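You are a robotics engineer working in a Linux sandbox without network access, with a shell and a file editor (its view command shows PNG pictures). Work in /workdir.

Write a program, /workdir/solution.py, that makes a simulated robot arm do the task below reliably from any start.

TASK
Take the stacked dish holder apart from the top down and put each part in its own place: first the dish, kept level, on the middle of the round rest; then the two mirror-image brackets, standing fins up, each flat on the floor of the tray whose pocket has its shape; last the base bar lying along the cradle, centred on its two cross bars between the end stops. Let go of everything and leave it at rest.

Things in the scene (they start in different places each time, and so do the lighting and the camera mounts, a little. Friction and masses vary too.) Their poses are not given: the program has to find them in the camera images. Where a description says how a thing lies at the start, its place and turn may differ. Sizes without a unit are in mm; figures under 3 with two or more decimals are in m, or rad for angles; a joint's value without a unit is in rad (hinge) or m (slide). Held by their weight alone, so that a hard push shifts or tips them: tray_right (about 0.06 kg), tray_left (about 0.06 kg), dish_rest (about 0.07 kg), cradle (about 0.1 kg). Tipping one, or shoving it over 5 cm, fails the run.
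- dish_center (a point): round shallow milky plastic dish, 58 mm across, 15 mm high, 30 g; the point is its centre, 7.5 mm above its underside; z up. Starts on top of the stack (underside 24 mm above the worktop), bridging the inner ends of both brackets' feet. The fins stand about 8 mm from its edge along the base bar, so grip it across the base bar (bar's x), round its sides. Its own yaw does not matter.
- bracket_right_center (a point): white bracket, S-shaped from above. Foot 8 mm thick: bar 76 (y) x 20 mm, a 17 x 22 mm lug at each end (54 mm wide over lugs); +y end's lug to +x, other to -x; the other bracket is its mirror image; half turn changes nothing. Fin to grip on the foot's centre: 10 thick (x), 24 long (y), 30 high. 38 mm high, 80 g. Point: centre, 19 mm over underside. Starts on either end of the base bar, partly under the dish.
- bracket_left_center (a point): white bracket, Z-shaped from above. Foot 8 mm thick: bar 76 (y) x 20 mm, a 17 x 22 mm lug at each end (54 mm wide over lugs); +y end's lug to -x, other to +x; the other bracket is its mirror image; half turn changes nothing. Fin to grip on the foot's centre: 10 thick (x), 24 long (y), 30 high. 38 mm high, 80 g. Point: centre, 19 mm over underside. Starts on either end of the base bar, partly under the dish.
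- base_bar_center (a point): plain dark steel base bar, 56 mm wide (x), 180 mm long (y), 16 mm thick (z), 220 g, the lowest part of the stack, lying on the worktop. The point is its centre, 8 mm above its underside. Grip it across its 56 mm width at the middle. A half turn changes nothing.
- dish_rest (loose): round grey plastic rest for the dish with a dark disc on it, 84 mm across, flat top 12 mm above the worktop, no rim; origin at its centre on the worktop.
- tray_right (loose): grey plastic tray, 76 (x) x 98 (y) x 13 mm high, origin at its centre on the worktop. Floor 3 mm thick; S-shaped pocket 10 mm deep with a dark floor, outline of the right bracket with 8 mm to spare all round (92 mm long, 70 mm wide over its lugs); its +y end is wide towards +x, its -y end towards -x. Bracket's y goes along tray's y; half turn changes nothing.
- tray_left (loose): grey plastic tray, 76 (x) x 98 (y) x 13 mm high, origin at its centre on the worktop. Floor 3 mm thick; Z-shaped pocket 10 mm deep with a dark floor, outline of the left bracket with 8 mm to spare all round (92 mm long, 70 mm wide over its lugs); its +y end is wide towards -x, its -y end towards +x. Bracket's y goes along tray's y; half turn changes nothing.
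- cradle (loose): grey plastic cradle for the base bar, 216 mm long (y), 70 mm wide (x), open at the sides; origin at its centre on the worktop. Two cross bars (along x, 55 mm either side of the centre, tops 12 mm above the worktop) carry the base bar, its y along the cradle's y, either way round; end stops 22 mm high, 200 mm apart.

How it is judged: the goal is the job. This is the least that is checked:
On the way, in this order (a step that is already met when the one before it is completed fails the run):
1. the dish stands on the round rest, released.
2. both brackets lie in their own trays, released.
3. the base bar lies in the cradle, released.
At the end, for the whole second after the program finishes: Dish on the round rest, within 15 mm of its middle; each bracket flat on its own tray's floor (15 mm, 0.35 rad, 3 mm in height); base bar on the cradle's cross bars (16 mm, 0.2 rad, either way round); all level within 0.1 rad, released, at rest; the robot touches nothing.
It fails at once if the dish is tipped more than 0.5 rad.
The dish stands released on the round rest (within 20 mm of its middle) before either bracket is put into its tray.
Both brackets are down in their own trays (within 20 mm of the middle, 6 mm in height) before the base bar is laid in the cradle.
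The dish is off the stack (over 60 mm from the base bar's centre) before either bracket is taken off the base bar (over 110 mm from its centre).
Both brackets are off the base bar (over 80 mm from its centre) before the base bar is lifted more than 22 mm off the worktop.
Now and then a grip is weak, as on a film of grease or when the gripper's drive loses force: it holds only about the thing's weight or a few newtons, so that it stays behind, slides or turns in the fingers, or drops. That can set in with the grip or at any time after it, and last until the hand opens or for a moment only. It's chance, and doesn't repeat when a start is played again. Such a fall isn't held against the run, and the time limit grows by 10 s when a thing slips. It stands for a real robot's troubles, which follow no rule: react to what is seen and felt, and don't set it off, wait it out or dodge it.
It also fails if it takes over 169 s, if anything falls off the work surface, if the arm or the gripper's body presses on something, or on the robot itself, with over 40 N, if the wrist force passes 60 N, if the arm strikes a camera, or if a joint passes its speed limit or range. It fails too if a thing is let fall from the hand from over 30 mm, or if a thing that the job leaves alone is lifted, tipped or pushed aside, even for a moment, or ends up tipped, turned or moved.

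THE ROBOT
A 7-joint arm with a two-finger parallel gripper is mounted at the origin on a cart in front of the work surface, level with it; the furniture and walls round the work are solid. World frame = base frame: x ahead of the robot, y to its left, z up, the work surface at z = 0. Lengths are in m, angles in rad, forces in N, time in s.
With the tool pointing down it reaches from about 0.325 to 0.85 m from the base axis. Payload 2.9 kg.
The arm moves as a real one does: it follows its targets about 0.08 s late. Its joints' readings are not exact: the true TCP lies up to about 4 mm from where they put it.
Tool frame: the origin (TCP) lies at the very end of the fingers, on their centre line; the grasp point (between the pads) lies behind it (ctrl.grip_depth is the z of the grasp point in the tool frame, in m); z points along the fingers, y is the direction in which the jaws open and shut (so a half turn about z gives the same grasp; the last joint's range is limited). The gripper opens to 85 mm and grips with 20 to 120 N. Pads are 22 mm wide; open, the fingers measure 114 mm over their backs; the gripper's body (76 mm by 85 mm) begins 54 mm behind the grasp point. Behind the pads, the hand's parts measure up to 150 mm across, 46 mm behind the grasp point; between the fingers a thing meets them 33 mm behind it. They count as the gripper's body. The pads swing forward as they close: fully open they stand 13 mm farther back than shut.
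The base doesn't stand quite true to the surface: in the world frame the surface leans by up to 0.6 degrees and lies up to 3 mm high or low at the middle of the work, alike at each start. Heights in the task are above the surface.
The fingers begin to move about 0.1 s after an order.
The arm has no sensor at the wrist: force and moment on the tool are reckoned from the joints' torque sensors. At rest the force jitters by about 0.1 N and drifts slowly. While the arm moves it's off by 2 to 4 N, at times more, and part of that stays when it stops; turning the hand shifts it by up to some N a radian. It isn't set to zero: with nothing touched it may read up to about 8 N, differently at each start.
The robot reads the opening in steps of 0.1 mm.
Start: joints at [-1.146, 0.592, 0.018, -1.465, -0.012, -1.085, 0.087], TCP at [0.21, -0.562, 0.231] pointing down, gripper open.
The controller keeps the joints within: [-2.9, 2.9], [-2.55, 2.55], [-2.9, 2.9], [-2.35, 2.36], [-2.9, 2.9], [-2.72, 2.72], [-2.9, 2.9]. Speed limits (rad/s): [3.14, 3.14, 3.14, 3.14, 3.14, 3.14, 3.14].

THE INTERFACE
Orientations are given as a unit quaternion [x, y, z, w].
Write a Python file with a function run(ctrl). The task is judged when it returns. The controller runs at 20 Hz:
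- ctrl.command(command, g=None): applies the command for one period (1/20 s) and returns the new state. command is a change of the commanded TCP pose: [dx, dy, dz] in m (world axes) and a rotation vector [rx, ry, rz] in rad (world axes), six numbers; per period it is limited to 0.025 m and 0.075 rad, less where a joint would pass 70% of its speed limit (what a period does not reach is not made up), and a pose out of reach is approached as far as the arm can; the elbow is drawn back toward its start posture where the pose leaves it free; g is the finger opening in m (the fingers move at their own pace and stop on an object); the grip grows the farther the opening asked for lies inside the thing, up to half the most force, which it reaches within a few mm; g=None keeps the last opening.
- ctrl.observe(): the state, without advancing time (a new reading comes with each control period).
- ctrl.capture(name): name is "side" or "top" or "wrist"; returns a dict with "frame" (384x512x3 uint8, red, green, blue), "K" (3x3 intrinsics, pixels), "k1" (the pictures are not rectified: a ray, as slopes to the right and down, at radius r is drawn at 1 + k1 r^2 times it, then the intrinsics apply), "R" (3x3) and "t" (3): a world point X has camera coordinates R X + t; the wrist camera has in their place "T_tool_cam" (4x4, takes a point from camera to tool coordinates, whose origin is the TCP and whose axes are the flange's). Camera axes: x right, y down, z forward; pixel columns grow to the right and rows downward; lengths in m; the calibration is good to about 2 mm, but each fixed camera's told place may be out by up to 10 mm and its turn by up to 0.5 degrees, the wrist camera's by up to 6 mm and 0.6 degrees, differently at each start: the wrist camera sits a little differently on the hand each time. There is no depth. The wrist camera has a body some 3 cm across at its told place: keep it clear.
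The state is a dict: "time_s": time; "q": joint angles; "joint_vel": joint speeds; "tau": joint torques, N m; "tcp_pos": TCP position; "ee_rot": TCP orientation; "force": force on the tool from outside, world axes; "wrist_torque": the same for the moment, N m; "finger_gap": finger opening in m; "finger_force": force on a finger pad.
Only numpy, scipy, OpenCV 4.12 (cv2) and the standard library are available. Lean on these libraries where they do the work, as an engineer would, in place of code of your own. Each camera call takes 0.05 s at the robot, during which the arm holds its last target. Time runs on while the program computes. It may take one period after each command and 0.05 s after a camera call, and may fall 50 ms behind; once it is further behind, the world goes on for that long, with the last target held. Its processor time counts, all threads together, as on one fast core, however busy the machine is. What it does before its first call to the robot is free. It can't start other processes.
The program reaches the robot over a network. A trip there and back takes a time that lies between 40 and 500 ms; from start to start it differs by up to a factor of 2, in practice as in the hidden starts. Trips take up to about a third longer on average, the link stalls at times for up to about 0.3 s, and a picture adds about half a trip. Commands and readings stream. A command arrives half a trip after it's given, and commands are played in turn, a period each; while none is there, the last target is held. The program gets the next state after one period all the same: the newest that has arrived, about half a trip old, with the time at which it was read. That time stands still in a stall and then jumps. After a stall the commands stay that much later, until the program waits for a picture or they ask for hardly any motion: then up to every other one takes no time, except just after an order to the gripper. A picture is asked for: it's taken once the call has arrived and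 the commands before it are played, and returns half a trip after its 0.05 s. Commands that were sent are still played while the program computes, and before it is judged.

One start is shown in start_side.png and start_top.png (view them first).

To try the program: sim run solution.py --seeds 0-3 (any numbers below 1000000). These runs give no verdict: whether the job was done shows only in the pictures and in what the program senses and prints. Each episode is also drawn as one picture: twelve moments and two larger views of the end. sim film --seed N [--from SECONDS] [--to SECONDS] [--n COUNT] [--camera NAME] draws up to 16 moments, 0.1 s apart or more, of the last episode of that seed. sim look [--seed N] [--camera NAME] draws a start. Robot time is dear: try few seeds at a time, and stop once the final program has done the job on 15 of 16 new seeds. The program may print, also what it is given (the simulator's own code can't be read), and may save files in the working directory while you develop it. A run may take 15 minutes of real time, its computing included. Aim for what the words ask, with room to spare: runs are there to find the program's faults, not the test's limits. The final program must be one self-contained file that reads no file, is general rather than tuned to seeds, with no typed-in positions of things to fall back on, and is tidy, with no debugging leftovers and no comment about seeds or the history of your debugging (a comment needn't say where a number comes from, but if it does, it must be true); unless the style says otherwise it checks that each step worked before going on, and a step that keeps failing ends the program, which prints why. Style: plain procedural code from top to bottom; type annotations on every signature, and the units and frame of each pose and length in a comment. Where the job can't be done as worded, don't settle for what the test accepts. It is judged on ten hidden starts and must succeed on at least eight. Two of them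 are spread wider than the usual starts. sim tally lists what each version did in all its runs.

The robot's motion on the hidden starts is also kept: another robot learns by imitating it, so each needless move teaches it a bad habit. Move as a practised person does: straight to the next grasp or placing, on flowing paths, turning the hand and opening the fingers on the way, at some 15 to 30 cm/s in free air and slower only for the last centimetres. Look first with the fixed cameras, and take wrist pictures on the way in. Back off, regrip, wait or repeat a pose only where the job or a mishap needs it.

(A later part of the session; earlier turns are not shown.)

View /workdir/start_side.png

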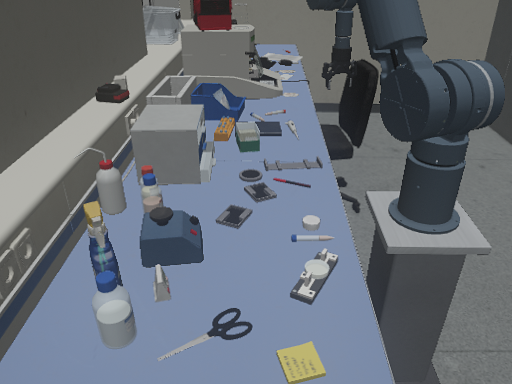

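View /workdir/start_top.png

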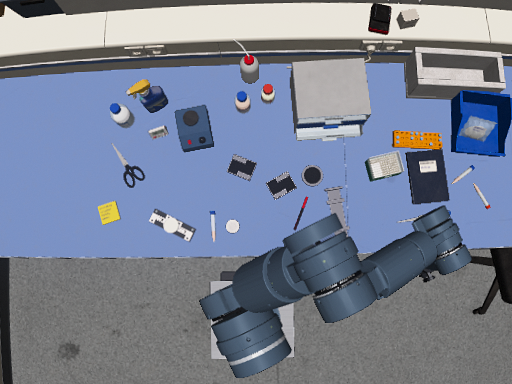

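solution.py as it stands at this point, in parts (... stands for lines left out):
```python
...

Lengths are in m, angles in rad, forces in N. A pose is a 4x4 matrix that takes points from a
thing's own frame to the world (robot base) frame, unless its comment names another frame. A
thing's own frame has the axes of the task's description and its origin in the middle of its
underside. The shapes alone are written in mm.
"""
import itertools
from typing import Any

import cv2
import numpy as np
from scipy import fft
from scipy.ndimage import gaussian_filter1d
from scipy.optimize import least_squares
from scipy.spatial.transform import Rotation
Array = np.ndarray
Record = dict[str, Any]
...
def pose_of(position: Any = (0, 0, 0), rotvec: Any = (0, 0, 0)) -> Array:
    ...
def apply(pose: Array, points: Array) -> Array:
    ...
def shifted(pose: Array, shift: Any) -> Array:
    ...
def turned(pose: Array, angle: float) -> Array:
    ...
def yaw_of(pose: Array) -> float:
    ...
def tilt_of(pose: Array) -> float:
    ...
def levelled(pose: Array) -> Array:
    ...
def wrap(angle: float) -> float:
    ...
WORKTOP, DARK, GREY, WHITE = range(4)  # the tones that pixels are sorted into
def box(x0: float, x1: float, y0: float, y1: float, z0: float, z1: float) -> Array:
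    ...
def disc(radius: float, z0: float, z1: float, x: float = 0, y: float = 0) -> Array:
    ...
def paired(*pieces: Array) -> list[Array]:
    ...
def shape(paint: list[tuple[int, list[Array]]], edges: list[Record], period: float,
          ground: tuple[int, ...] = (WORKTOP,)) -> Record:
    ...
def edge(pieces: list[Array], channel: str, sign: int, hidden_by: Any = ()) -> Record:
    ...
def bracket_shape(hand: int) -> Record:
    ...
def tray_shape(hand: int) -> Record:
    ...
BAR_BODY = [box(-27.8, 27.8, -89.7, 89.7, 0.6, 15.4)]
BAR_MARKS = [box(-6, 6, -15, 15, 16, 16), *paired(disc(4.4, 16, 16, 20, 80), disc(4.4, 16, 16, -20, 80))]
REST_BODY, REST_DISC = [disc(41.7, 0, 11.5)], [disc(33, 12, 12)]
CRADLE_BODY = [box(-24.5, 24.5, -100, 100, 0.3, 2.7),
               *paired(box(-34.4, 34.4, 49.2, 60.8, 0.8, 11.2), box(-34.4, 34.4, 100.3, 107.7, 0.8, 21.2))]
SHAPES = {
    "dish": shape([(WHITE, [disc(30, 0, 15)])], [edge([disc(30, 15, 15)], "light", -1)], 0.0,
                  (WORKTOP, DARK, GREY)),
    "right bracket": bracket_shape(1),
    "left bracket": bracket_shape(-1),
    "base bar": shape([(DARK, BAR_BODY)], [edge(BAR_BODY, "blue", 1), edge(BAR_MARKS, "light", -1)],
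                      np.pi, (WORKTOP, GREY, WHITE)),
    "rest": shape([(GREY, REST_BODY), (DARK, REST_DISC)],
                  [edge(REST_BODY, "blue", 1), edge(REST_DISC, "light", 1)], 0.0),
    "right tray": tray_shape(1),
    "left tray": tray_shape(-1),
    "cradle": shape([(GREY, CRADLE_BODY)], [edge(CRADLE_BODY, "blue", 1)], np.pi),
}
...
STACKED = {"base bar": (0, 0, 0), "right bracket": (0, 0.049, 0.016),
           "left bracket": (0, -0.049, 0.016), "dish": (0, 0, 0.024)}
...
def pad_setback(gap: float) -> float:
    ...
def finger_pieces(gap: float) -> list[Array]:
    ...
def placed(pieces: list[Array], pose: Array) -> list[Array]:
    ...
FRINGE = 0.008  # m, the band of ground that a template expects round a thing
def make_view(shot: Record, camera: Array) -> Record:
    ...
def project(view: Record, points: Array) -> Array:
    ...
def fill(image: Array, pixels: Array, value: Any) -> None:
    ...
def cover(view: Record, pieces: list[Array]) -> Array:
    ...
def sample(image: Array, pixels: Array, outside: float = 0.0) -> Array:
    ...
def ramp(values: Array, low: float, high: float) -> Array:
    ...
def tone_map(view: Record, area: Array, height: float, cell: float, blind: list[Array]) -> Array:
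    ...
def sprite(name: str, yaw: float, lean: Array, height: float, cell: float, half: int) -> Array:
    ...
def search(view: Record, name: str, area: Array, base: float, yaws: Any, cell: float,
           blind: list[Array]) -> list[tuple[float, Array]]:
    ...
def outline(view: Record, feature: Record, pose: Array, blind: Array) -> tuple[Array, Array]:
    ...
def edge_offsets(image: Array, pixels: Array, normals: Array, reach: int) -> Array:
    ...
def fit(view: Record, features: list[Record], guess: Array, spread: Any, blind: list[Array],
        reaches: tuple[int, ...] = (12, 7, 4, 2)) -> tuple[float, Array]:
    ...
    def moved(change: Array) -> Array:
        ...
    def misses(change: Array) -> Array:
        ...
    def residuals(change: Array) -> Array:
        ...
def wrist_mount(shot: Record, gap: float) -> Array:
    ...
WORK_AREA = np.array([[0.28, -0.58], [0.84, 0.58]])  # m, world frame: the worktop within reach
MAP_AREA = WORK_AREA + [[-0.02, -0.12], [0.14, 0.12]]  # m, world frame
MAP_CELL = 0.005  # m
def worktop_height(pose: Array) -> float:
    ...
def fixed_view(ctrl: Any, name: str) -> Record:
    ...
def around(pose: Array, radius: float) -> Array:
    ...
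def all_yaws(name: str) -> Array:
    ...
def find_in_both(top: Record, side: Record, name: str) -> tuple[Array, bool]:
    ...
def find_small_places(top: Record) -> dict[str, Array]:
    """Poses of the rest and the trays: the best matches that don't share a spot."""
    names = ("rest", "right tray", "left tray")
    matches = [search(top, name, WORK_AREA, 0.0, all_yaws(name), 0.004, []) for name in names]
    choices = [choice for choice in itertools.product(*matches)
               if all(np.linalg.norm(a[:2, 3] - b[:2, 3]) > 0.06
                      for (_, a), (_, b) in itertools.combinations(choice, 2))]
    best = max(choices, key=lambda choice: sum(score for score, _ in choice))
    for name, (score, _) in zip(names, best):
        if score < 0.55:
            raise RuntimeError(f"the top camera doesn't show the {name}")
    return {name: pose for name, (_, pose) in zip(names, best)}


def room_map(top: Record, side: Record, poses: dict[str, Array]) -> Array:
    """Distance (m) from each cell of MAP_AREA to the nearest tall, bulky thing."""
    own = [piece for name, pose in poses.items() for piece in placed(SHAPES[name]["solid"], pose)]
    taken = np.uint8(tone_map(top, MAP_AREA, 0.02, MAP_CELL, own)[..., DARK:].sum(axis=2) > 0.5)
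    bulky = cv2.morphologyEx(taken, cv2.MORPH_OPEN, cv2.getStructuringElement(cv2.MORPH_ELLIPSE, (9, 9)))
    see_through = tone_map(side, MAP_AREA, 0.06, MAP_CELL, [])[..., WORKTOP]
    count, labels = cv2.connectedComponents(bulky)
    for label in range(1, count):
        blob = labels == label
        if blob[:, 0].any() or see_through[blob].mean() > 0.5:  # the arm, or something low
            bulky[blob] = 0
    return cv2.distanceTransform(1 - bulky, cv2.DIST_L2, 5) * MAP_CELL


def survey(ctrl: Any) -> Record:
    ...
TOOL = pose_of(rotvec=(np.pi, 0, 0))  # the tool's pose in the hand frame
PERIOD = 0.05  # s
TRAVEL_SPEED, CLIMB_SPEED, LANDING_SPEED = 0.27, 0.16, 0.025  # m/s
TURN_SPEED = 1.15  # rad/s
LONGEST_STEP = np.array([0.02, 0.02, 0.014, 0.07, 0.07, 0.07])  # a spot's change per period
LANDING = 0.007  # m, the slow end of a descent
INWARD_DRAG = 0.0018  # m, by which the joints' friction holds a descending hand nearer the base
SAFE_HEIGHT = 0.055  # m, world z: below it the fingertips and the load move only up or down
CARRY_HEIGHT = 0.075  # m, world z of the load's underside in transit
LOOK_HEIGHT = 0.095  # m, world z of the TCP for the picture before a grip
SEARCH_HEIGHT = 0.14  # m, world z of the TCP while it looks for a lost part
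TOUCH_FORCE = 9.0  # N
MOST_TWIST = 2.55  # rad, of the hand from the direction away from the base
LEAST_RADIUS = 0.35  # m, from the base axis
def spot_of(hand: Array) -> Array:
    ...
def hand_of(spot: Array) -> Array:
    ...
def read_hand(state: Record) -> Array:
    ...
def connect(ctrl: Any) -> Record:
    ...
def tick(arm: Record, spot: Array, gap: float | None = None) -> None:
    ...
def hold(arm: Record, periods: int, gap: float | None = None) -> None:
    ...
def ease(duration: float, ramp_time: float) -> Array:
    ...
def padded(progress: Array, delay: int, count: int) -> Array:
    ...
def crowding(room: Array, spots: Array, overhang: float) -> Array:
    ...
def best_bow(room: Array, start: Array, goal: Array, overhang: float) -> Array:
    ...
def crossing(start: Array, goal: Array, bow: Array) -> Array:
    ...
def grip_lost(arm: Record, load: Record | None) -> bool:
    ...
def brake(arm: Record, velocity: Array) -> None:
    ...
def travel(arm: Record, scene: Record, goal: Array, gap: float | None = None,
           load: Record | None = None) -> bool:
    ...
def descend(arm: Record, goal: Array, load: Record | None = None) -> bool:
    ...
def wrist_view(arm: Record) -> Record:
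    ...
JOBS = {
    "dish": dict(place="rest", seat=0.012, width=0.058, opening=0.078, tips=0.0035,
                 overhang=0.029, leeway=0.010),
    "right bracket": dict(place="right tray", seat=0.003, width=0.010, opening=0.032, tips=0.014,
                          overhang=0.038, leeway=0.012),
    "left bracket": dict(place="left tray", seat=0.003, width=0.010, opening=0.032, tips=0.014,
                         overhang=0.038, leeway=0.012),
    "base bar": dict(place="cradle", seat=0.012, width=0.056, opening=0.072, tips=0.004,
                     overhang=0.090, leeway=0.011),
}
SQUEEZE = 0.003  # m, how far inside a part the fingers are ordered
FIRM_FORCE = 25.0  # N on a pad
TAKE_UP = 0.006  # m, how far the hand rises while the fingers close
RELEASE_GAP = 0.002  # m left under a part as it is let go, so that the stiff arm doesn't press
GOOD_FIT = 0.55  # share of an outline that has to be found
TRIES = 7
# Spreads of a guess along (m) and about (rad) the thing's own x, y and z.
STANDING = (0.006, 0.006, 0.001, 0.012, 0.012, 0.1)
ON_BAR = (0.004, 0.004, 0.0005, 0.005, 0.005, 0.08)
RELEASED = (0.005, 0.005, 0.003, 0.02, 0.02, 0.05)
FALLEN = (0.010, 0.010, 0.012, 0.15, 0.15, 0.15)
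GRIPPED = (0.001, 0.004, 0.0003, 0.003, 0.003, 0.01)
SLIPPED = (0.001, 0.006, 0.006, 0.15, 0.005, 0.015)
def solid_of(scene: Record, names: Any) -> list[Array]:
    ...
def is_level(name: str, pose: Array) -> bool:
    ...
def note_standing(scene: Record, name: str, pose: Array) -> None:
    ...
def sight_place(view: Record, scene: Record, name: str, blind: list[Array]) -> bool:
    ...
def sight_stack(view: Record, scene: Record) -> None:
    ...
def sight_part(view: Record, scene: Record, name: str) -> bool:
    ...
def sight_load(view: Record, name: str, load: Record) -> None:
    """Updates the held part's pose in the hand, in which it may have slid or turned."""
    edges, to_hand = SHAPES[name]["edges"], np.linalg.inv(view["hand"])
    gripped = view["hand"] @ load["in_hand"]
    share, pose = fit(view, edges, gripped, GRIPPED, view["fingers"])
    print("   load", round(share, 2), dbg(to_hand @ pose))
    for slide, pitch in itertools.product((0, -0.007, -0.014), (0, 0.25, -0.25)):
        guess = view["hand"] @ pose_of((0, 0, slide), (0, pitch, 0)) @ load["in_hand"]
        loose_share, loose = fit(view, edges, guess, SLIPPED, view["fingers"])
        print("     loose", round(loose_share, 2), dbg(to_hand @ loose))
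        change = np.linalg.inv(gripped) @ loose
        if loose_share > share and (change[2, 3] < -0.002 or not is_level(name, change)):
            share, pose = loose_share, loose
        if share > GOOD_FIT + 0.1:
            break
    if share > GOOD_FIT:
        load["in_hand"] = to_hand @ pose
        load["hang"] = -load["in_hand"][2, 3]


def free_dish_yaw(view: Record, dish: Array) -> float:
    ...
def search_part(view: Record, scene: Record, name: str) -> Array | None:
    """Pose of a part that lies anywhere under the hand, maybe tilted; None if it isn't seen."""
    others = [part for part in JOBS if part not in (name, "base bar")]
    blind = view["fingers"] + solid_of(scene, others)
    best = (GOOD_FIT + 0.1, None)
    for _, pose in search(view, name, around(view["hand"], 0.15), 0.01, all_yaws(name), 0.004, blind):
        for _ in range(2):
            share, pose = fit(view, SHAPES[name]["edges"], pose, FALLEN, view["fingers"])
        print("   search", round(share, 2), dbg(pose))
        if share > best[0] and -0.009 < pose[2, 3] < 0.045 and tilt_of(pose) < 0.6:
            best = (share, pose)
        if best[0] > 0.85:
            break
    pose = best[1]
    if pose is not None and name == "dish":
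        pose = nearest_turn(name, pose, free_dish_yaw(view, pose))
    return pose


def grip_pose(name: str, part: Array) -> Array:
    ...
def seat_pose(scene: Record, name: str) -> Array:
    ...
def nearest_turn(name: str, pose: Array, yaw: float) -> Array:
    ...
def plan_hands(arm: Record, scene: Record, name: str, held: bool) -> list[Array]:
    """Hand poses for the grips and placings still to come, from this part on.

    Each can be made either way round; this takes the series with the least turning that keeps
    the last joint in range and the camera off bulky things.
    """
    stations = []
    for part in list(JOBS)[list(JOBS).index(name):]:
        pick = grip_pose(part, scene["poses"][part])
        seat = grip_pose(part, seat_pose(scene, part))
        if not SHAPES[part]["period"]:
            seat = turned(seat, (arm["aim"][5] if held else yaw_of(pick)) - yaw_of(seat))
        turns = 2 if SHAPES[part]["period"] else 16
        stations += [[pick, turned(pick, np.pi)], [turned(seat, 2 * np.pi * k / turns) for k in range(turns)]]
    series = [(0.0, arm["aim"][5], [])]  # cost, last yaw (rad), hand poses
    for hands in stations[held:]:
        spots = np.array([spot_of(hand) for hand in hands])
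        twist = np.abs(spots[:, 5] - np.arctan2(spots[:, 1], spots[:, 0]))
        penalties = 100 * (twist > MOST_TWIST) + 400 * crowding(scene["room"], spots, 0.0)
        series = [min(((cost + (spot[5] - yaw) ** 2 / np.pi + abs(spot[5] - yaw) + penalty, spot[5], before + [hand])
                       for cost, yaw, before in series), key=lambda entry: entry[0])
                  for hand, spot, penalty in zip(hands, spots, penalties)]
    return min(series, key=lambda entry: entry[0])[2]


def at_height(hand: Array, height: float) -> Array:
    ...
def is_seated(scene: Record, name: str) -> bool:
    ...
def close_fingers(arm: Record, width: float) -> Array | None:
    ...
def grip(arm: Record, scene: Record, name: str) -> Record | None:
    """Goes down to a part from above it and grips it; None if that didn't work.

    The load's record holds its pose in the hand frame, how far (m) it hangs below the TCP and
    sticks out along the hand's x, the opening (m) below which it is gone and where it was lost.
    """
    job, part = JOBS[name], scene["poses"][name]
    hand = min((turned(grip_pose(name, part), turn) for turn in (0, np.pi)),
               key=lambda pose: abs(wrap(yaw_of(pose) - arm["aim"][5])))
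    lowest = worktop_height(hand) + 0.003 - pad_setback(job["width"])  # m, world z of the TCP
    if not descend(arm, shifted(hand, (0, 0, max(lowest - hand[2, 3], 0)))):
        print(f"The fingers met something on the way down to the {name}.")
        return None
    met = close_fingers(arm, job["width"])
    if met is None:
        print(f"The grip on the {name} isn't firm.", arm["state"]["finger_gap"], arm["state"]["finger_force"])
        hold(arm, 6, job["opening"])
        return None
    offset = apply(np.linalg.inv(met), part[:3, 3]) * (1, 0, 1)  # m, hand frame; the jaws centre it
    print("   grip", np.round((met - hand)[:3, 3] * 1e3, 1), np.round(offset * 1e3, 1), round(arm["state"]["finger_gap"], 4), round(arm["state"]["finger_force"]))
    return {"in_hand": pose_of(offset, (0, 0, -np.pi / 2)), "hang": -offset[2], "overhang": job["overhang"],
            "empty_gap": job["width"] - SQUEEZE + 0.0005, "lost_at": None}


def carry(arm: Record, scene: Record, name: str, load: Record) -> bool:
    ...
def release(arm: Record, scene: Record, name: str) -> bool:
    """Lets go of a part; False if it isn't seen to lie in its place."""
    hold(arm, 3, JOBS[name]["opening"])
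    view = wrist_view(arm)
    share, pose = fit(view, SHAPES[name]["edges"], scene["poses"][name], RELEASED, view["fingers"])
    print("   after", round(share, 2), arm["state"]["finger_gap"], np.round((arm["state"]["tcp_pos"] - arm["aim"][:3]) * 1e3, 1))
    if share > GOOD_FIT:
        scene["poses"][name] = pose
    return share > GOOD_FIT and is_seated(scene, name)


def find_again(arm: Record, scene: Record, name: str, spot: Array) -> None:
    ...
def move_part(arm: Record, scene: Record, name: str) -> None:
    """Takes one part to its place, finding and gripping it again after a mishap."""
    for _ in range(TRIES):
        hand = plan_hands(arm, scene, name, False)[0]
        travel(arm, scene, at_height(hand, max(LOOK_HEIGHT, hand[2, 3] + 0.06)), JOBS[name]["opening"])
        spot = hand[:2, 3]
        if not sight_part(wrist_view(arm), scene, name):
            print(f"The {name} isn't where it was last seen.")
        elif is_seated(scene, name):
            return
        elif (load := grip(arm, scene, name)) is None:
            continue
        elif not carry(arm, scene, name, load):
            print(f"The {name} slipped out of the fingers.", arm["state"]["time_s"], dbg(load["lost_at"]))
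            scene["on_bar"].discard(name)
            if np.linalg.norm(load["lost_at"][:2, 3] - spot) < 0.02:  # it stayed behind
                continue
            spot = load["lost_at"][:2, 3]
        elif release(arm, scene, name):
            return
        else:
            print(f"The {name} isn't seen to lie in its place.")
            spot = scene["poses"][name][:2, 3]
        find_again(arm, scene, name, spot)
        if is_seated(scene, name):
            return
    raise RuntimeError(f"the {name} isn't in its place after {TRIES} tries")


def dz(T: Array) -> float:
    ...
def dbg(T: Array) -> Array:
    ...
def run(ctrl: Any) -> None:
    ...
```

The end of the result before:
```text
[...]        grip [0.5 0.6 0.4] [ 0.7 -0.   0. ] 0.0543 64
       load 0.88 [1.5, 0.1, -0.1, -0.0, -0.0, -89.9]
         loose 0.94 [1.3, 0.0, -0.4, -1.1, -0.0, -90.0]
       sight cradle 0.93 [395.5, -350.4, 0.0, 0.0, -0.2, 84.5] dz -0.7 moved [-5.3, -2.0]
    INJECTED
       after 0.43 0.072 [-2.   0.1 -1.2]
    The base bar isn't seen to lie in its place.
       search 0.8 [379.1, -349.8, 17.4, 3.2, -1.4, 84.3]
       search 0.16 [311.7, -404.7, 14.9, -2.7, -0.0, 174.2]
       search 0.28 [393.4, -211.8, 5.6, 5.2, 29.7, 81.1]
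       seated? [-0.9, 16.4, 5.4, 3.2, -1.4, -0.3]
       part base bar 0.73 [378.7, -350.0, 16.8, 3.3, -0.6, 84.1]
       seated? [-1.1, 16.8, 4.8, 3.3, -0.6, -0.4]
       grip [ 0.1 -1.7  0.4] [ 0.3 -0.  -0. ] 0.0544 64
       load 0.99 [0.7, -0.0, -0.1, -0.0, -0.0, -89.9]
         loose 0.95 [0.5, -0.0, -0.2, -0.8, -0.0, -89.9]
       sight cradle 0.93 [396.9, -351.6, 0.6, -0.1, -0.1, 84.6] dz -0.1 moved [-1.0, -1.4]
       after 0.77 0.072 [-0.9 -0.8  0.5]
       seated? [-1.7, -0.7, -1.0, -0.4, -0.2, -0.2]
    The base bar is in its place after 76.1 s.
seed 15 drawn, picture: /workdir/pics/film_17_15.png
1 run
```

```bash
cd /workdir; cp solution.py debug_version.py; python3 - <<'E'
exec(open('ed.py').read())
import re
s=''.join(l for l in s.splitlines(True) if 'print("   ' not in l)
cut("def dz(","def run(","")
rep(''', arm["state"]["finger_gap"], arm["state"]["finger_force"])''',")")
rep(''', arm["state"]["time_s"], dbg(load["lost_at"]))''',")")
rep("from typing import Any","from operator import itemgetter\nfrom typing import Any")
rep("key=lambda entry: entry[0]","key=itemgetter(0)")
rep("        if share > GOOD_FIT + 0.1:\n","        if share > CLEAR_FIT or loose_share > SURE_FIT:\n")
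rep("best = (GOOD_FIT + 0.1, None)","best = (CLEAR_FIT, None)")
rep("best[0] > 0.85","best[0] > SURE_FIT")
rep("GOOD_FIT = 0.55  # share of an outline that has to be found","GOOD_FIT, CLEAR_FIT, SURE_FIT = 0.55, 0.65, 0.85  # shares of an outline found in a picture")
cut('''    choices = [choice for''','''def room_map''','''    best = (0.0, (0.0,) * 3, ())
    for choice in itertools.product(*matches):
        scores, poses = zip(*choice)
        apart = all(np.linalg.norm((a - b)[:2, 3]) > 0.06 for a, b in itertools.combinations(poses, 2))
        if apart and sum(scores) > best[0]:
            best = (sum(scores), scores, poses)
    for name, score in zip(names, best[1]):
        if score < 0.55:
            raise RuntimeError(f"the top camera doesn't show the {name}")
    return dict(zip(names, best[2]))


''')
cut('''    hand = min((turned(grip_pose''','''    lowest =''','''    hand = grip_pose(name, part)
    if abs(wrap(yaw_of(hand) - arm["aim"][5])) > np.pi / 2:
        hand = turned(hand, np.pi)
''')
cut('''        series = [min(((cost''','''    return min(series''','''        longer = []
        for hand, yaw, penalty in zip(hands, spots[:, 5], penalties):
            ways = [(cost + penalty + abs(yaw - last) + (yaw - last) ** 2 / np.pi, yaw, before + [hand])
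                    for cost, last, before in series]
            longer.append(min(ways, key=itemgetter(0)))
        series = longer
''')
rep('''    return share > GOOD_FIT and is_seated(scene, name)''','''    opened = arm["state"]["finger_gap"] > JOBS[name]["width"] + 0.002
    return opened and share > GOOD_FIT and is_seated(scene, name)''')
save()
E
awk 'length>110{print FILENAME": "FNR": "length}' solution.py; sed -n '60,150p;340,2000p' solution.py
```

```text
solution.py: 551: 118
solution.py: 755: 115
solution.py: 795: 118
solution.py: 978: 112


def levelled(pose: Array) -> Array:
    """The pose with its tilt taken out."""
    return pose_of(pose[:3, 3], (0, 0, yaw_of(pose)))


def wrap(angle: float) -> float:
    """The angle (rad) brought into -pi..pi."""
    return (angle + np.pi) % (2 * np.pi) - np.pi


# ---------------------------------------------------------------------------------------------
# Shapes: convex pieces, each the array of its corners (m, the thing's own frame)
# ---------------------------------------------------------------------------------------------

WORKTOP, DARK, GREY, WHITE = range(4)  # the tones that pixels are sorted into


def box(x0: float, x1: float, y0: float, y1: float, z0: float, z1: float) -> Array:
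    """Corners (m) of a box given in mm."""
    return np.array([(x, y, z) for z in {z0, z1} for x in (x0, x1) for y in (y0, y1)]) / 1000


def disc(radius: float, z0: float, z1: float, x: float = 0, y: float = 0) -> Array:
    """Rim points (m) of an upright cylinder given in mm."""
    angles = np.linspace(0, 2 * np.pi, 36 if radius > 10 else 12, endpoint=False)
    return np.array([(x + radius * np.cos(a), y + radius * np.sin(a), z)
                     for z in {z0, z1} for a in angles]) / 1000


def paired(*pieces: Array) -> list[Array]:
    """The pieces together with their images under a half turn about z."""
    return [piece * (sign, sign, 1) for piece in pieces for sign in (1, -1)]


def shape(paint: list[tuple[int, list[Array]]], edges: list[Record], period: float,
          ground: tuple[int, ...] = (WORKTOP,)) -> Record:
    """A thing's looks.

    paint: its tones, in the order of painting. edges: the outlines to fit. period: the turn (rad)
    after which it looks the same, 0 if it is round. ground: the tones that it may be seen against.
    """
    return {"paint": paint, "edges": edges, "period": period, "ground": list(ground),
            "solid": [piece for _, pieces in paint for piece in pieces]}


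def edge(pieces: list[Array], channel: str, sign: int, hidden_by: Any = ()) -> Record:
    """The outline of some pieces, across which a channel rises (+1) or falls (-1) outwards."""
    return {"pieces": pieces, "channel": channel, "sign": sign, "hidden_by": list(hidden_by)}


def bracket_shape(hand: int) -> Record:
    """The right (hand = 1) or left (hand = -1) bracket."""
    foot = [box(-9.6, 9.6, -37.6, 37.6, 8, 8), *paired(box(9 * hand, 26.6 * hand, 16.4, 37.6, 8, 8))]
    sides = [box(-10, 10, -38, 38, 0, 8), *paired(box(10 * hand, 27 * hand, 16, 38, 0, 8))]
    fin = [box(-5, 5, -12, 12, 8, 38)]
    holes = paired(disc(4, 8, 8, 19 * hand, 27))
    return shape([(GREY, sides), (WHITE, foot + fin)],
                 [edge(foot, "light", -1, fin), edge(holes, "light", 1, fin),
                  edge([box(-4.5, 4.5, -11.5, 11.5, 38, 38)], "light", -1)], np.pi, (WORKTOP, DARK, GREY))


def tray_shape(hand: int) -> Record:
    """The tray for the right (hand = 1) or left (hand = -1) bracket."""
    body = [box(-37.8, 37.8, -48.8, 48.8, 0.5, 12.5)]
    blocks = paired(box(-18 * hand, -35 * hand, -8, 46, 13, 13))
    return shape([(GREY, body), (DARK, [box(-35, 35, -46, 46, 13, 13)]), (GREY, blocks)],
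                 [edge(body, "blue", 1)], np.pi)


BAR_BODY = [box(-27.8, 27.8, -89.7, 89.7, 0.6, 15.4)]
BAR_MARKS = [box(-6, 6, -15, 15, 16, 16), *paired(disc(4.4, 16, 16, 20, 80), disc(4.4, 16, 16, -20, 80))]
REST_BODY, REST_DISC = [disc(41.7, 0, 11.5)], [disc(33, 12, 12)]
CRADLE_BODY = [box(-24.5, 24.5, -100, 100, 0.3, 2.7),
               *paired(box(-34.4, 34.4, 49.2, 60.8, 0.8, 11.2), box(-34.4, 34.4, 100.3, 107.7, 0.8, 21.2))]
SHAPES = {
    "dish": shape([(WHITE, [disc(30, 0, 15)])], [edge([disc(30, 15, 15)], "light", -1)], 0.0,
                  (WORKTOP, DARK, GREY)),
    "right bracket": bracket_shape(1),
    "left bracket": bracket_shape(-1),
    "base bar": shape([(DARK, BAR_BODY)], [edge(BAR_BODY, "blue", 1), edge(BAR_MARKS, "light", -1)],
                      np.pi, (WORKTOP, GREY, WHITE)),
    "rest": shape([(GREY, REST_BODY), (DARK, REST_DISC)],
                  [edge(REST_BODY, "blue", 1), edge(REST_DISC, "light", 1)], 0.0),
    "right tray": tray_shape(1),
    "left tray": tray_shape(-1),
    "cradle": shape([(GREY, CRADLE_BODY)], [edge(CRADLE_BODY, "blue", 1)], np.pi),
}
# Where the parts lie at the start (m, base bar's frame, with its +y towards the right bracket).
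STACKED = {"base bar": (0, 0, 0), "right bracket": (0, 0.049, 0.016),

    for reach in reaches:
        pose, rows = moved(change), []
        for feature in features:
            points, normals = outline(view, feature, pose, mask)
            if len(points):
                pixels = project(view, apply(pose, points))
                image = feature["sign"] * view[feature["channel"]]
                offsets = edge_offsets(image, pixels, normals, reach)[:, None]
                rows.append(np.hstack([points, normals, pixels + offsets * normals]))
        rows = np.vstack(rows + [np.zeros((0, 7))])
        found = rows[~np.isnan(rows[:, -1])]
        if len(found) < 12:
            return 0.0, guess
        points, normals, targets = np.split(found, [3, 5], axis=1)
        weights = reach / np.sqrt(len(found) * (1 + (misses(change) / (0.6 * reach)) ** 4))
        change = least_squares(residuals, change, method="lm", max_nfev=30, ftol=1e-3).x
        share = np.sum(np.abs(misses(change)) < 1.4) / len(rows)
    return float(share), moved(change)


def wrist_mount(shot: Record, gap: float) -> Array:
    """The wrist camera's pose (tool frame), moved so that the pads are where it sees them.

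    Each pad's grey flank is brighter than the rubber and the finger on either side of it, and
    darker than what lies beyond its two ends. gap is the finger opening (m).
    """
    told = np.array(shot["T_tool_cam"])
    view = make_view(shot, told)
    image = np.sqrt(view["light"])
    inner, outer, tip, heel = 1.5, 6.65, -3.5, -37.2  # mm, from the pad's face and its end
    marks = [((11, inner, z), (0, 1, 0)) for z in np.linspace(tip - 2, heel + 2, 10)]
    marks += [((11, outer, z), (0, -1, 0)) for z in np.linspace(tip - 14, heel + 2, 8)]
    marks += [((11, y, tip), (0, 0, 1.5)) for y in np.linspace(0, outer - 1, 6)]
    marks += [((11, y, heel), (0, 0, -1)) for y in np.linspace(inner + 1, outer - 1, 6)]
    points, brighter = np.array(marks).transpose(1, 0, 2)
    points = points / 1000 + (0, gap / 2, -pad_setback(gap))  # m, tool frame
    points, brighter = (np.vstack([a, a * (1, -1, 1)]) for a in (points, brighter))
    shift = np.zeros(3)
    for span, step in ((0.0075, 0.00125), (0.0016, 0.0004), (0.0005, 0.000125)):
        axis = np.arange(-span, span + step / 2, step)
        shifts = shift + np.stack(np.meshgrid(axis, axis, axis), axis=-1).reshape(-1, 1, 3)
        bright, dark = (sample(image, project(view, points + shifts + side * brighter))
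                        for side in np.array([1, -1]) * max(0.8 * step, 0.0003))
        shift = shifts[np.clip(bright - dark, -0.25, 0.25).sum(axis=1).argmax(), 0]
    return shifted(told, -shift)


# ---------------------------------------------------------------------------------------------
# The first look, with the fixed cameras
# ---------------------------------------------------------------------------------------------

WORK_AREA = np.array([[0.28, -0.58], [0.84, 0.58]])  # m, world frame: the worktop within reach
MAP_AREA = WORK_AREA + [[-0.02, -0.12], [0.14, 0.12]]  # m, world frame
MAP_CELL = 0.005  # m


def worktop_height(pose: Array) -> float:
    """Height (m, world z) of the worktop under a pose.

    The base leans alike at each start; the plane is from touching the worktop with the fingertips.
    """
    return 0.0006 - 0.0044 * pose[0, 3] - 0.0045 * pose[1, 3]


def fixed_view(ctrl: Any, name: str) -> Record:
    """A picture from a fixed camera."""
    shot = ctrl.capture(name)
    from_world = np.eye(4)
    from_world[:3, :3], from_world[:3, 3] = shot["R"], shot["t"]
    return make_view(shot, np.linalg.inv(from_world))


def around(pose: Array, radius: float) -> Array:
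    """The square area that reaches a radius (m) round a pose's origin."""
    return pose[:2, 3] + [[-radius], [radius]]


def all_yaws(name: str) -> Array:
    """Yaws (rad) that cover the ways in which a thing can lie, up to a half turn."""
    return np.arange(18 if SHAPES[name]["period"] else 1) * np.pi / 18


def find_in_both(top: Record, side: Record, name: str) -> tuple[Array, bool]:
    """Pose of a long thing that the arm may partly hide, and whether the top camera gave it.

    The match that both cameras back is taken, from the camera that sees it better.
    """
    best = (0.0, np.eye(4), True)
    for view in (top, side):
        for _, guess in search(view, name, WORK_AREA, 0.0, all_yaws(name), MAP_CELL, [])[:2]:
            yaws = yaw_of(guess) + np.array([-0.09, 0.0, 0.09])
            matches = [search(v, name, around(guess, 0.025), 0.0, yaws, 0.004, [])[0] for v in (top, side)]
            (top_score, top_pose), (side_score, side_pose) = matches
            from_top = top_score > side_score - 0.03
            if top_score + side_score > best[0]:
                best = (top_score + side_score, top_pose if from_top else side_pose, from_top)
    if best[0] < 0.7:
        raise RuntimeError(f"the fixed cameras don't show the {name}")
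    return best[1], best[2]


def find_small_places(top: Record) -> dict[str, Array]:
    """Poses of the rest and the trays: the best matches that don't share a spot."""
    names = ("rest", "right tray", "left tray")
    matches = [search(top, name, WORK_AREA, 0.0, all_yaws(name), 0.004, []) for name in names]
    best = (0.0, (0.0,) * 3, ())
    for choice in itertools.product(*matches):
        scores, poses = zip(*choice)
        apart = all(np.linalg.norm((a - b)[:2, 3]) > 0.06 for a, b in itertools.combinations(poses, 2))
        if apart and sum(scores) > best[0]:
            best = (sum(scores), scores, poses)
    for name, score in zip(names, best[1]):
        if score < 0.55:
            raise RuntimeError(f"the top camera doesn't show the {name}")
    return dict(zip(names, best[2]))


def room_map(top: Record, side: Record, poses: dict[str, Array]) -> Array:
    """Distance (m) from each cell of MAP_AREA to the nearest tall, bulky thing."""
    own = [piece for name, pose in poses.items() for piece in placed(SHAPES[name]["solid"], pose)]
    taken = np.uint8(tone_map(top, MAP_AREA, 0.02, MAP_CELL, own)[..., DARK:].sum(axis=2) > 0.5)
    bulky = cv2.morphologyEx(taken, cv2.MORPH_OPEN, cv2.getStructuringElement(cv2.MORPH_ELLIPSE, (9, 9)))
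    see_through = tone_map(side, MAP_AREA, 0.06, MAP_CELL, [])[..., WORKTOP]
    count, labels = cv2.connectedComponents(bulky)
    for label in range(1, count):
        blob = labels == label
        if blob[:, 0].any() or see_through[blob].mean() > 0.5:  # the arm, or something low
            bulky[blob] = 0
    return cv2.distanceTransform(1 - bulky, cv2.DIST_L2, 5) * MAP_CELL


def survey(ctrl: Any) -> Record:
    """The scene as the fixed cameras show it.

    poses: where each thing was last seen. rough: for the things that the wrist camera hasn't
    seen yet, whether the top camera placed them. on_bar: the parts that lie on the base bar as
    they started. room: see room_map.
    """
    top, side = fixed_view(ctrl, "top"), fixed_view(ctrl, "side")
    poses = find_small_places(top)
    rough = dict.fromkeys(poses, True)
    poses["cradle"], rough["cradle"] = find_in_both(top, side, "cradle")
    stack, rough["base bar"] = find_in_both(top, side, "stack")
    poses.update({name: stack @ pose_of(at) for name, at in STACKED.items()})
    return {"poses": poses, "rough": rough, "on_bar": set(STACKED) - {"base bar"},
            "room": room_map(top, side, poses)}


# ---------------------------------------------------------------------------------------------
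# Motion. The hand frame is the tool frame turned over about its x, so that its z points up. A
# spot is the hand frame's [x, y, z (m), roll, pitch, yaw (rad)] in the world frame.
# ---------------------------------------------------------------------------------------------

TOOL = pose_of(rotvec=(np.pi, 0, 0))  # the tool's pose in the hand frame
PERIOD = 0.05  # s
TRAVEL_SPEED, CLIMB_SPEED, LANDING_SPEED = 0.27, 0.16, 0.025  # m/s
TURN_SPEED = 1.15  # rad/s
LONGEST_STEP = np.array([0.02, 0.02, 0.014, 0.07, 0.07, 0.07])  # a spot's change per period
LANDING = 0.007  # m, the slow end of a descent
INWARD_DRAG = 0.0018  # m, by which the joints' friction holds a descending hand nearer the base
SAFE_HEIGHT = 0.055  # m, world z: below it the fingertips and the load move only up or down
CARRY_HEIGHT = 0.075  # m, world z of the load's underside in transit
LOOK_HEIGHT = 0.095  # m, world z of the TCP for the picture before a grip
SEARCH_HEIGHT = 0.14  # m, world z of the TCP while it looks for a lost part
TOUCH_FORCE = 9.0  # N
MOST_TWIST = 2.55  # rad, of the hand from the direction away from the base
LEAST_RADIUS = 0.35  # m, from the base axis


def spot_of(hand: Array) -> Array:
    """The spot of a hand pose, with its yaw unwound as the last joint's range asks."""
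    roll, pitch, yaw = Rotation.from_matrix(hand[:3, :3]).as_euler("xyz")
    bearing = np.arctan2(hand[1, 3], hand[0, 3])
    return np.array([*hand[:3, 3], roll, pitch, bearing + wrap(yaw - bearing)])


def hand_of(spot: Array) -> Array:
    """The hand pose of a spot."""
    return pose_of(spot[:3], Rotation.from_euler("xyz", spot[3:]).as_rotvec())


def read_hand(state: Record) -> Array:
    """The hand pose that the joints report."""
    return pose_of(state["tcp_pos"], Rotation.from_quat(state["ee_rot"]).as_rotvec()) @ TOOL


def connect(ctrl: Any) -> Record:
    """The arm's record: its state, the spot last commanded, the wrist camera's pose (tool frame)."""
    shot = ctrl.capture("wrist")
    state = ctrl.observe()
    return {"ctrl": ctrl, "state": state, "aim": spot_of(read_hand(state)),
            "mount": wrist_mount(shot, state["finger_gap"])}


def tick(arm: Record, spot: Array, gap: float | None = None) -> None:
    """Commands a spot, and a finger opening (m) if one is given, for one period."""
    last = arm["aim"]
    spot = last + np.clip(spot - last, -LONGEST_STEP, LONGEST_STEP)
    turn = Rotation.from_euler("xyz", spot[3:]) * Rotation.from_euler("xyz", last[3:]).inv()
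    arm.update(aim=spot, state=arm["ctrl"].command(np.append(spot[:3] - last[:3], turn.as_rotvec()), gap))


def hold(arm: Record, periods: int, gap: float | None = None) -> None:
    """Stays at the present spot, with a new finger opening (m) if one is given."""
    for _ in range(periods):
        tick(arm, arm["aim"], gap)


def ease(duration: float, ramp_time: float) -> Array:
    """Progress (0..1) by period of a move that takes a duration (s) at full speed, plus ramps."""
    speeds = np.convolve(np.ones(int(max(duration, 0) / PERIOD) + 1), np.hanning(round(ramp_time / PERIOD) + 2)[1:-1])
< truncated lines 308-480 >
...ime, the things that the same fixed camera placed are moved by its error too.
    """
    poses, rough = scene["poses"], scene["rough"]
    if name in rough:
        source, error = rough.pop(name), (pose - poses[name])[:3, 3] * (1, 1, 0)
        poses.update({other: shifted(poses[other], error) for other in rough if rough[other] == source})
    poses[name] = pose


def sight_place(view: Record, scene: Record, name: str, blind: list[Array]) -> bool:
    """Refines the pose of the rest, a tray or the cradle; False if it isn't seen."""
    guess = scene["poses"][name]
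    yaws = yaw_of(guess) + (np.linspace(-0.15, 0.15, 5) if SHAPES[name]["period"] else np.zeros(1))
    _, guess = search(view, name, around(guess, 0.032), worktop_height(guess), yaws, 0.003, blind)[0]
    share, pose = fit(view, SHAPES[name]["edges"], guess, STANDING, blind)
    if share > GOOD_FIT:
        note_standing(scene, name, pose)
    return share > GOOD_FIT


def sight_stack(view: Record, scene: Record) -> None:
    """Refines the base bar's pose and moves the parts on it along.

    The first look also tells at which end each bracket lies.
    """
    poses, fingers = scene["poses"], view["fingers"]
    bar, first = poses["base bar"], "base bar" in scene["rough"]
    if first:
        yaws = yaw_of(bar) + np.add.outer([0, np.pi], np.linspace(-0.15, 0.15, 5)).ravel()
        _, bar = search(view, "stack", around(bar, 0.04), worktop_height(bar), yaws, 0.003, fingers)[0]
        poses.update({part: bar @ pose_of(STACKED[part]) for part in scene["on_bar"]})
    share, seen = fit(view, SHAPES["base bar"]["edges"], bar, STANDING, fingers + solid_of(scene, scene["on_bar"]))
    if share > GOOD_FIT:
        poses.update({part: seen @ np.linalg.inv(bar) @ poses[part] for part in scene["on_bar"]})
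        note_standing(scene, "base bar", seen)
    elif first:
        raise RuntimeError("the wrist camera doesn't show the stack where the fixed cameras did")


def sight_part(view: Record, scene: Record, name: str) -> bool:
    """Refines a part's pose; False if it isn't where it was last seen."""
    if name in scene["on_bar"]:
        sight_stack(view, scene)
    guess = scene["poses"][name]
    spread = ON_BAR if name in scene["on_bar"] else RELEASED if is_level(name, guess) else FALLEN
    share, pose = fit(view, SHAPES[name]["edges"], guess, spread, view["fingers"])
    if share > GOOD_FIT:
        scene["poses"][name] = pose
    return share > GOOD_FIT


def sight_load(view: Record, name: str, load: Record) -> None:
    """Updates the held part's pose in the hand, in which it may have slid or turned."""
    edges, to_hand = SHAPES[name]["edges"], np.linalg.inv(view["hand"])
    gripped = view["hand"] @ load["in_hand"]
    share, pose = fit(view, edges, gripped, GRIPPED, view["fingers"])
    for slide, pitch in itertools.product((0, -0.007, -0.014), (0, 0.25, -0.25)):
        guess = view["hand"] @ pose_of((0, 0, slide), (0, pitch, 0)) @ load["in_hand"]
        loose_share, loose = fit(view, edges, guess, SLIPPED, view["fingers"])
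        change = np.linalg.inv(gripped) @ loose
        if loose_share > share and (change[2, 3] < -0.002 or not is_level(name, change)):
            share, pose = loose_share, loose
        if share > CLEAR_FIT or loose_share > SURE_FIT:
            break
    if share > GOOD_FIT:
        load["in_hand"] = to_hand @ pose
        load["hang"] = -load["in_hand"][2, 3]


def free_dish_yaw(view: Record, dish: Array) -> float:
    """The dish's yaw (rad) whose grip has the most bare worktop under the fingers."""
    tips = np.array([(side * x, y, 0) for side in (1, -1) for x in (0.036, 0.044, 0.052) for y in (-0.016, 0, 0.016)])
    turns = np.linspace(-np.pi / 2, np.pi / 2, 13)
    yaws = yaw_of(view["hand"]) - np.pi / 2 + turns
    pixels = np.array([project(view, apply(pose_of(dish[:3, 3], (0, 0, yaw)), tips)) for yaw in yaws])
    bare = ramp(sample(view["blue"], pixels), 0.4, 0.75).mean(axis=1)
    return float(yaws[np.argmax(bare - 0.1 * np.abs(turns))])


def search_part(view: Record, scene: Record, name: str) -> Array | None:
    """Pose of a part that lies anywhere under the hand, maybe tilted; None if it isn't seen."""
    others = [part for part in JOBS if part not in (name, "base bar")]
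    blind = view["fingers"] + solid_of(scene, others)
    best = (CLEAR_FIT, None)
    for _, pose in search(view, name, around(view["hand"], 0.15), 0.01, all_yaws(name), 0.004, blind):
        for _ in range(2):
            share, pose = fit(view, SHAPES[name]["edges"], pose, FALLEN, view["fingers"])
        if share > best[0] and -0.009 < pose[2, 3] < 0.045 and tilt_of(pose) < 0.6:
            best = (share, pose)
        if best[0] > SURE_FIT:
            break
    pose = best[1]
    if pose is not None and name == "dish":
        pose = nearest_turn(name, pose, free_dish_yaw(view, pose))
    return pose


def grip_pose(name: str, part: Array) -> Array:
    """One of the two hand poses that grip a part, with the jaws closing along its x."""
    job = JOBS[name]
    part = levelled(part) if is_level(name, part) else part
    return part @ pose_of((0, 0, job["tips"] - pad_setback(job["width"])), (0, 0, np.pi / 2))


def seat_pose(scene: Record, name: str) -> Array:
    """The pose that a part has when it lies in the middle of its place."""
    return levelled(scene["poses"][JOBS[name]["place"]]) @ pose_of((0, 0, JOBS[name]["seat"]))


def nearest_turn(name: str, pose: Array, yaw: float) -> Array:
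    """Of the poses in which a thing looks the same, the one whose yaw is nearest to a yaw (rad)."""
    turn = wrap(yaw - yaw_of(pose))
    return turned(pose, np.pi * round(turn / np.pi) if SHAPES[name]["period"] else turn)


def plan_hands(arm: Record, scene: Record, name: str, held: bool) -> list[Array]:
    """Hand poses for the grips and placings still to come, from this part on.

    Each can be made either way round; this takes the series with the least turning that keeps
    the last joint in range and the camera off bulky things.
    """
    stations = []
    for part in list(JOBS)[list(JOBS).index(name):]:
        pick = grip_pose(part, scene["poses"][part])
        seat = grip_pose(part, seat_pose(scene, part))
        if not SHAPES[part]["period"]:
            seat = turned(seat, (arm["aim"][5] if held else yaw_of(pick)) - yaw_of(seat))
        turns = 2 if SHAPES[part]["period"] else 16
        stations += [[pick, turned(pick, np.pi)], [turned(seat, 2 * np.pi * k / turns) for k in range(turns)]]
    series = [(0.0, arm["aim"][5], [])]  # cost, last yaw (rad), hand poses
    for hands in stations[held:]:
        spots = np.array([spot_of(hand) for hand in hands])
        twist = np.abs(spots[:, 5] - np.arctan2(spots[:, 1], spots[:, 0]))
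        penalties = 100 * (twist > MOST_TWIST) + 400 * crowding(scene["room"], spots, 0.0)
        longer = []
        for hand, yaw, penalty in zip(hands, spots[:, 5], penalties):
            ways = [(cost + penalty + abs(yaw - last) + (yaw - last) ** 2 / np.pi, yaw, before + [hand])
                    for cost, last, before in series]
            longer.append(min(ways, key=itemgetter(0)))
        series = longer
    return min(series, key=itemgetter(0))[2]


def at_height(hand: Array, height: float) -> Array:
    """The upright hand pose over a hand pose, at a height (m, world z)."""
    return shifted(levelled(hand), (0, 0, height - hand[2, 3]))


def is_seated(scene: Record, name: str) -> bool:
    """Whether a part, as last seen, lies level in its place."""
    part = scene["poses"][name]
    off = np.linalg.inv(nearest_turn(name, seat_pose(scene, name), yaw_of(part))) @ part
    return bool(np.linalg.norm(off[:2, 3]) < JOBS[name]["leeway"] and abs(off[2, 3]) < 0.006
                and tilt_of(off) < 0.085 and abs(yaw_of(off)) < 0.15)


def close_fingers(arm: Record, width: float) -> Array | None:
    """Closes on a part of a width (m): the hand's pose as the pads met it, None if it isn't firm.

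    The pads swing forward as they squeeze, so the hand eases up to keep them from pressing the
    part into what it lies on.
    """
    start, met, closed = arm["aim"], None, 0
    for share in padded(ease(0.35, 0.4), 0, 36):
        before = arm["state"]["time_s"]
        tick(arm, start + (0, 0, TAKE_UP * share, 0, 0, 0), width - SQUEEZE)
        state = arm["state"]
        if state["time_s"] > before and state["finger_gap"] < width + 0.002:
            met, closed = read_hand(state) if met is None else met, closed + 1
            if closed >= 2 and state["finger_force"] > FIRM_FORCE:
                return met
            if closed >= 6:
                break
    return None


def grip(arm: Record, scene: Record, name: str) -> Record | None:
    """Goes down to a part from above it and grips it; None if that didn't work.

    The load's record holds its pose in the hand frame, how far (m) it hangs below the TCP and
    sticks out along the hand's x, the opening (m) below which it is gone and where it was lost.
    """
    job, part = JOBS[name], scene["poses"][name]
    hand = grip_pose(name, part)
    if abs(wrap(yaw_of(hand) - arm["aim"][5])) > np.pi / 2:
        hand = turned(hand, np.pi)
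    lowest = worktop_height(hand) + 0.003 - pad_setback(job["width"])  # m, world z of the TCP
    if not descend(arm, shifted(hand, (0, 0, max(lowest - hand[2, 3], 0)))):
        print(f"The fingers met something on the way down to the {name}.")
        return None
    met = close_fingers(arm, job["width"])
    if met is None:
        print(f"The grip on the {name} isn't firm.")
        hold(arm, 6, job["opening"])
        return None
    offset = apply(np.linalg.inv(met), part[:3, 3]) * (1, 0, 1)  # m, hand frame; the jaws centre it
    return {"in_hand": pose_of(offset, (0, 0, -np.pi / 2)), "hang": -offset[2], "overhang": job["overhang"],
            "empty_gap": job["width"] - SQUEEZE + 0.0005, "lost_at": None}


def carry(arm: Record, scene: Record, name: str, load: Record) -> bool:
    """Carries the held part to its place and lowers it there; False if it is lost on the way."""
    place = JOBS[name]["place"]
    hover = at_height(plan_hands(arm, scene, name, True)[0], CARRY_HEIGHT + load["hang"])
    if name == "base bar":  # from straight above, it would hide the cradle
        side = np.sign(hover[:2, 1] @ (arm["aim"][:2] - hover[:2, 3])) or 1.0
        hover = hover @ pose_of((0, 0.09 * side, 0))
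    for _ in range(3):
        if not travel(arm, scene, hover, load=load):
            return False
        view = wrist_view(arm)
        if grip_lost(arm, load):
            return False
        sight_load(view, name, load)
        part = view["hand"] @ load["in_hand"]
        if not sight_place(view, scene, place, view["fingers"] + placed(SHAPES[name]["solid"], part)):
            print(f"The {place} isn't where it was last seen.")
            hover = shifted(hover, (0, 0, 0.04))
            continue
        seat = shifted(nearest_turn(name, seat_pose(scene, name), yaw_of(part)), (0, 0, RELEASE_GAP))
        if descend(arm, seat @ np.linalg.inv(load["in_hand"]), load):
            scene["poses"][name] = seat
            return True
        if load["lost_at"] is not None:
            return False
        print(f"The {name} touched down too early.")
    raise RuntimeError(f"the {name} can't be set down on the {place}")


def release(arm: Record, scene: Record, name: str) -> bool:
    """Lets go of a part; False if it isn't seen to lie in its place."""
    hold(arm, 3, JOBS[name]["opening"])
    view = wrist_view(arm)
    share, pose = fit(view, SHAPES[name]["edges"], scene["poses"][name], RELEASED, view["fingers"])
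    if share > GOOD_FIT:
        scene["poses"][name] = pose
    opened = arm["state"]["finger_gap"] > JOBS[name]["width"] + 0.002
    return opened and share > GOOD_FIT and is_seated(scene, name)


def find_again(arm: Record, scene: Record, name: str, spot: Array) -> None:
    """Finds a part that isn't where it was thought to be, looking first over a spot (m, world xy)."""
    scene["on_bar"].discard(name)
    searched = []
    for _ in range(3):
        twist = np.clip(arm["aim"][5] - np.arctan2(spot[1], spot[0]), -MOST_TWIST, MOST_TWIST)
        over = pose_of((*spot, SEARCH_HEIGHT), (0, 0, np.arctan2(spot[1], spot[0]) + twist))
        travel(arm, scene, over, JOBS[name]["opening"])
        pose = search_part(wrist_view(arm), scene, name)
        if pose is not None:
            scene["poses"][name] = pose
            return
        searched.append(spot)
        others = solid_of(scene, [part for part in JOBS if part != name])
        matches = search(fixed_view(arm["ctrl"], "top"), name, WORK_AREA, 0.0, all_yaws(name), MAP_CELL, others)
        spots = [pose[:2, 3] for score, pose in matches
                 if score > 0.6 and crowding(scene["room"], spot_of(pose)[None], 0.0)[0] < 0.03
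                 and min(np.linalg.norm(pose[:2, 3] - old) for old in searched) > 0.04]
        if not spots:
            break
        spot = spots[0]
    raise RuntimeError(f"the {name} isn't seen lying anywhere in a way that it can be gripped")


def move_part(arm: Record, scene: Record, name: str) -> None:
    """Takes one part to its place, finding and gripping it again after a mishap."""
    for _ in range(TRIES):
        hand = plan_hands(arm, scene, name, False)[0]
        travel(arm, scene, at_height(hand, max(LOOK_HEIGHT, hand[2, 3] + 0.06)), JOBS[name]["opening"])
        spot = hand[:2, 3]
        if not sight_part(wrist_view(arm), scene, name):
            print(f"The {name} isn't where it was last seen.")
        elif is_seated(scene, name):
            return
        elif (load := grip(arm, scene, name)) is None:
            continue
        elif not carry(arm, scene, name, load):
            print(f"The {name} slipped out of the fingers.")
            scene["on_bar"].discard(name)
            if np.linalg.norm(load["lost_at"][:2, 3] - spot) < 0.02:  # it stayed behind
                continue
            spot = load["lost_at"][:2, 3]
        elif release(arm, scene, name):
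            return
        else:
            print(f"The {name} isn't seen to lie in its place.")
            spot = scene["poses"][name][:2, 3]
        find_again(arm, scene, name, spot)
        if is_seated(scene, name):
            return
    raise RuntimeError(f"the {name} isn't in its place after {TRIES} tries")


def run(ctrl: Any) -> None:
    """Does the job, or prints why it had to stop."""
    try:
        scene = survey(ctrl)
        arm = connect(ctrl)
        for name in JOBS:
            move_part(arm, scene, name)
            scene["on_bar"].discard(name)
            print(f"The {name} is in its place after {arm['state']['time_s']:.1f} s.")
        travel(arm, scene, at_height(hand_of(arm["aim"]), LOOK_HEIGHT))
        hold(arm, 4)
    except RuntimeError as error:
        print(f"Stopped: {error}.")
```

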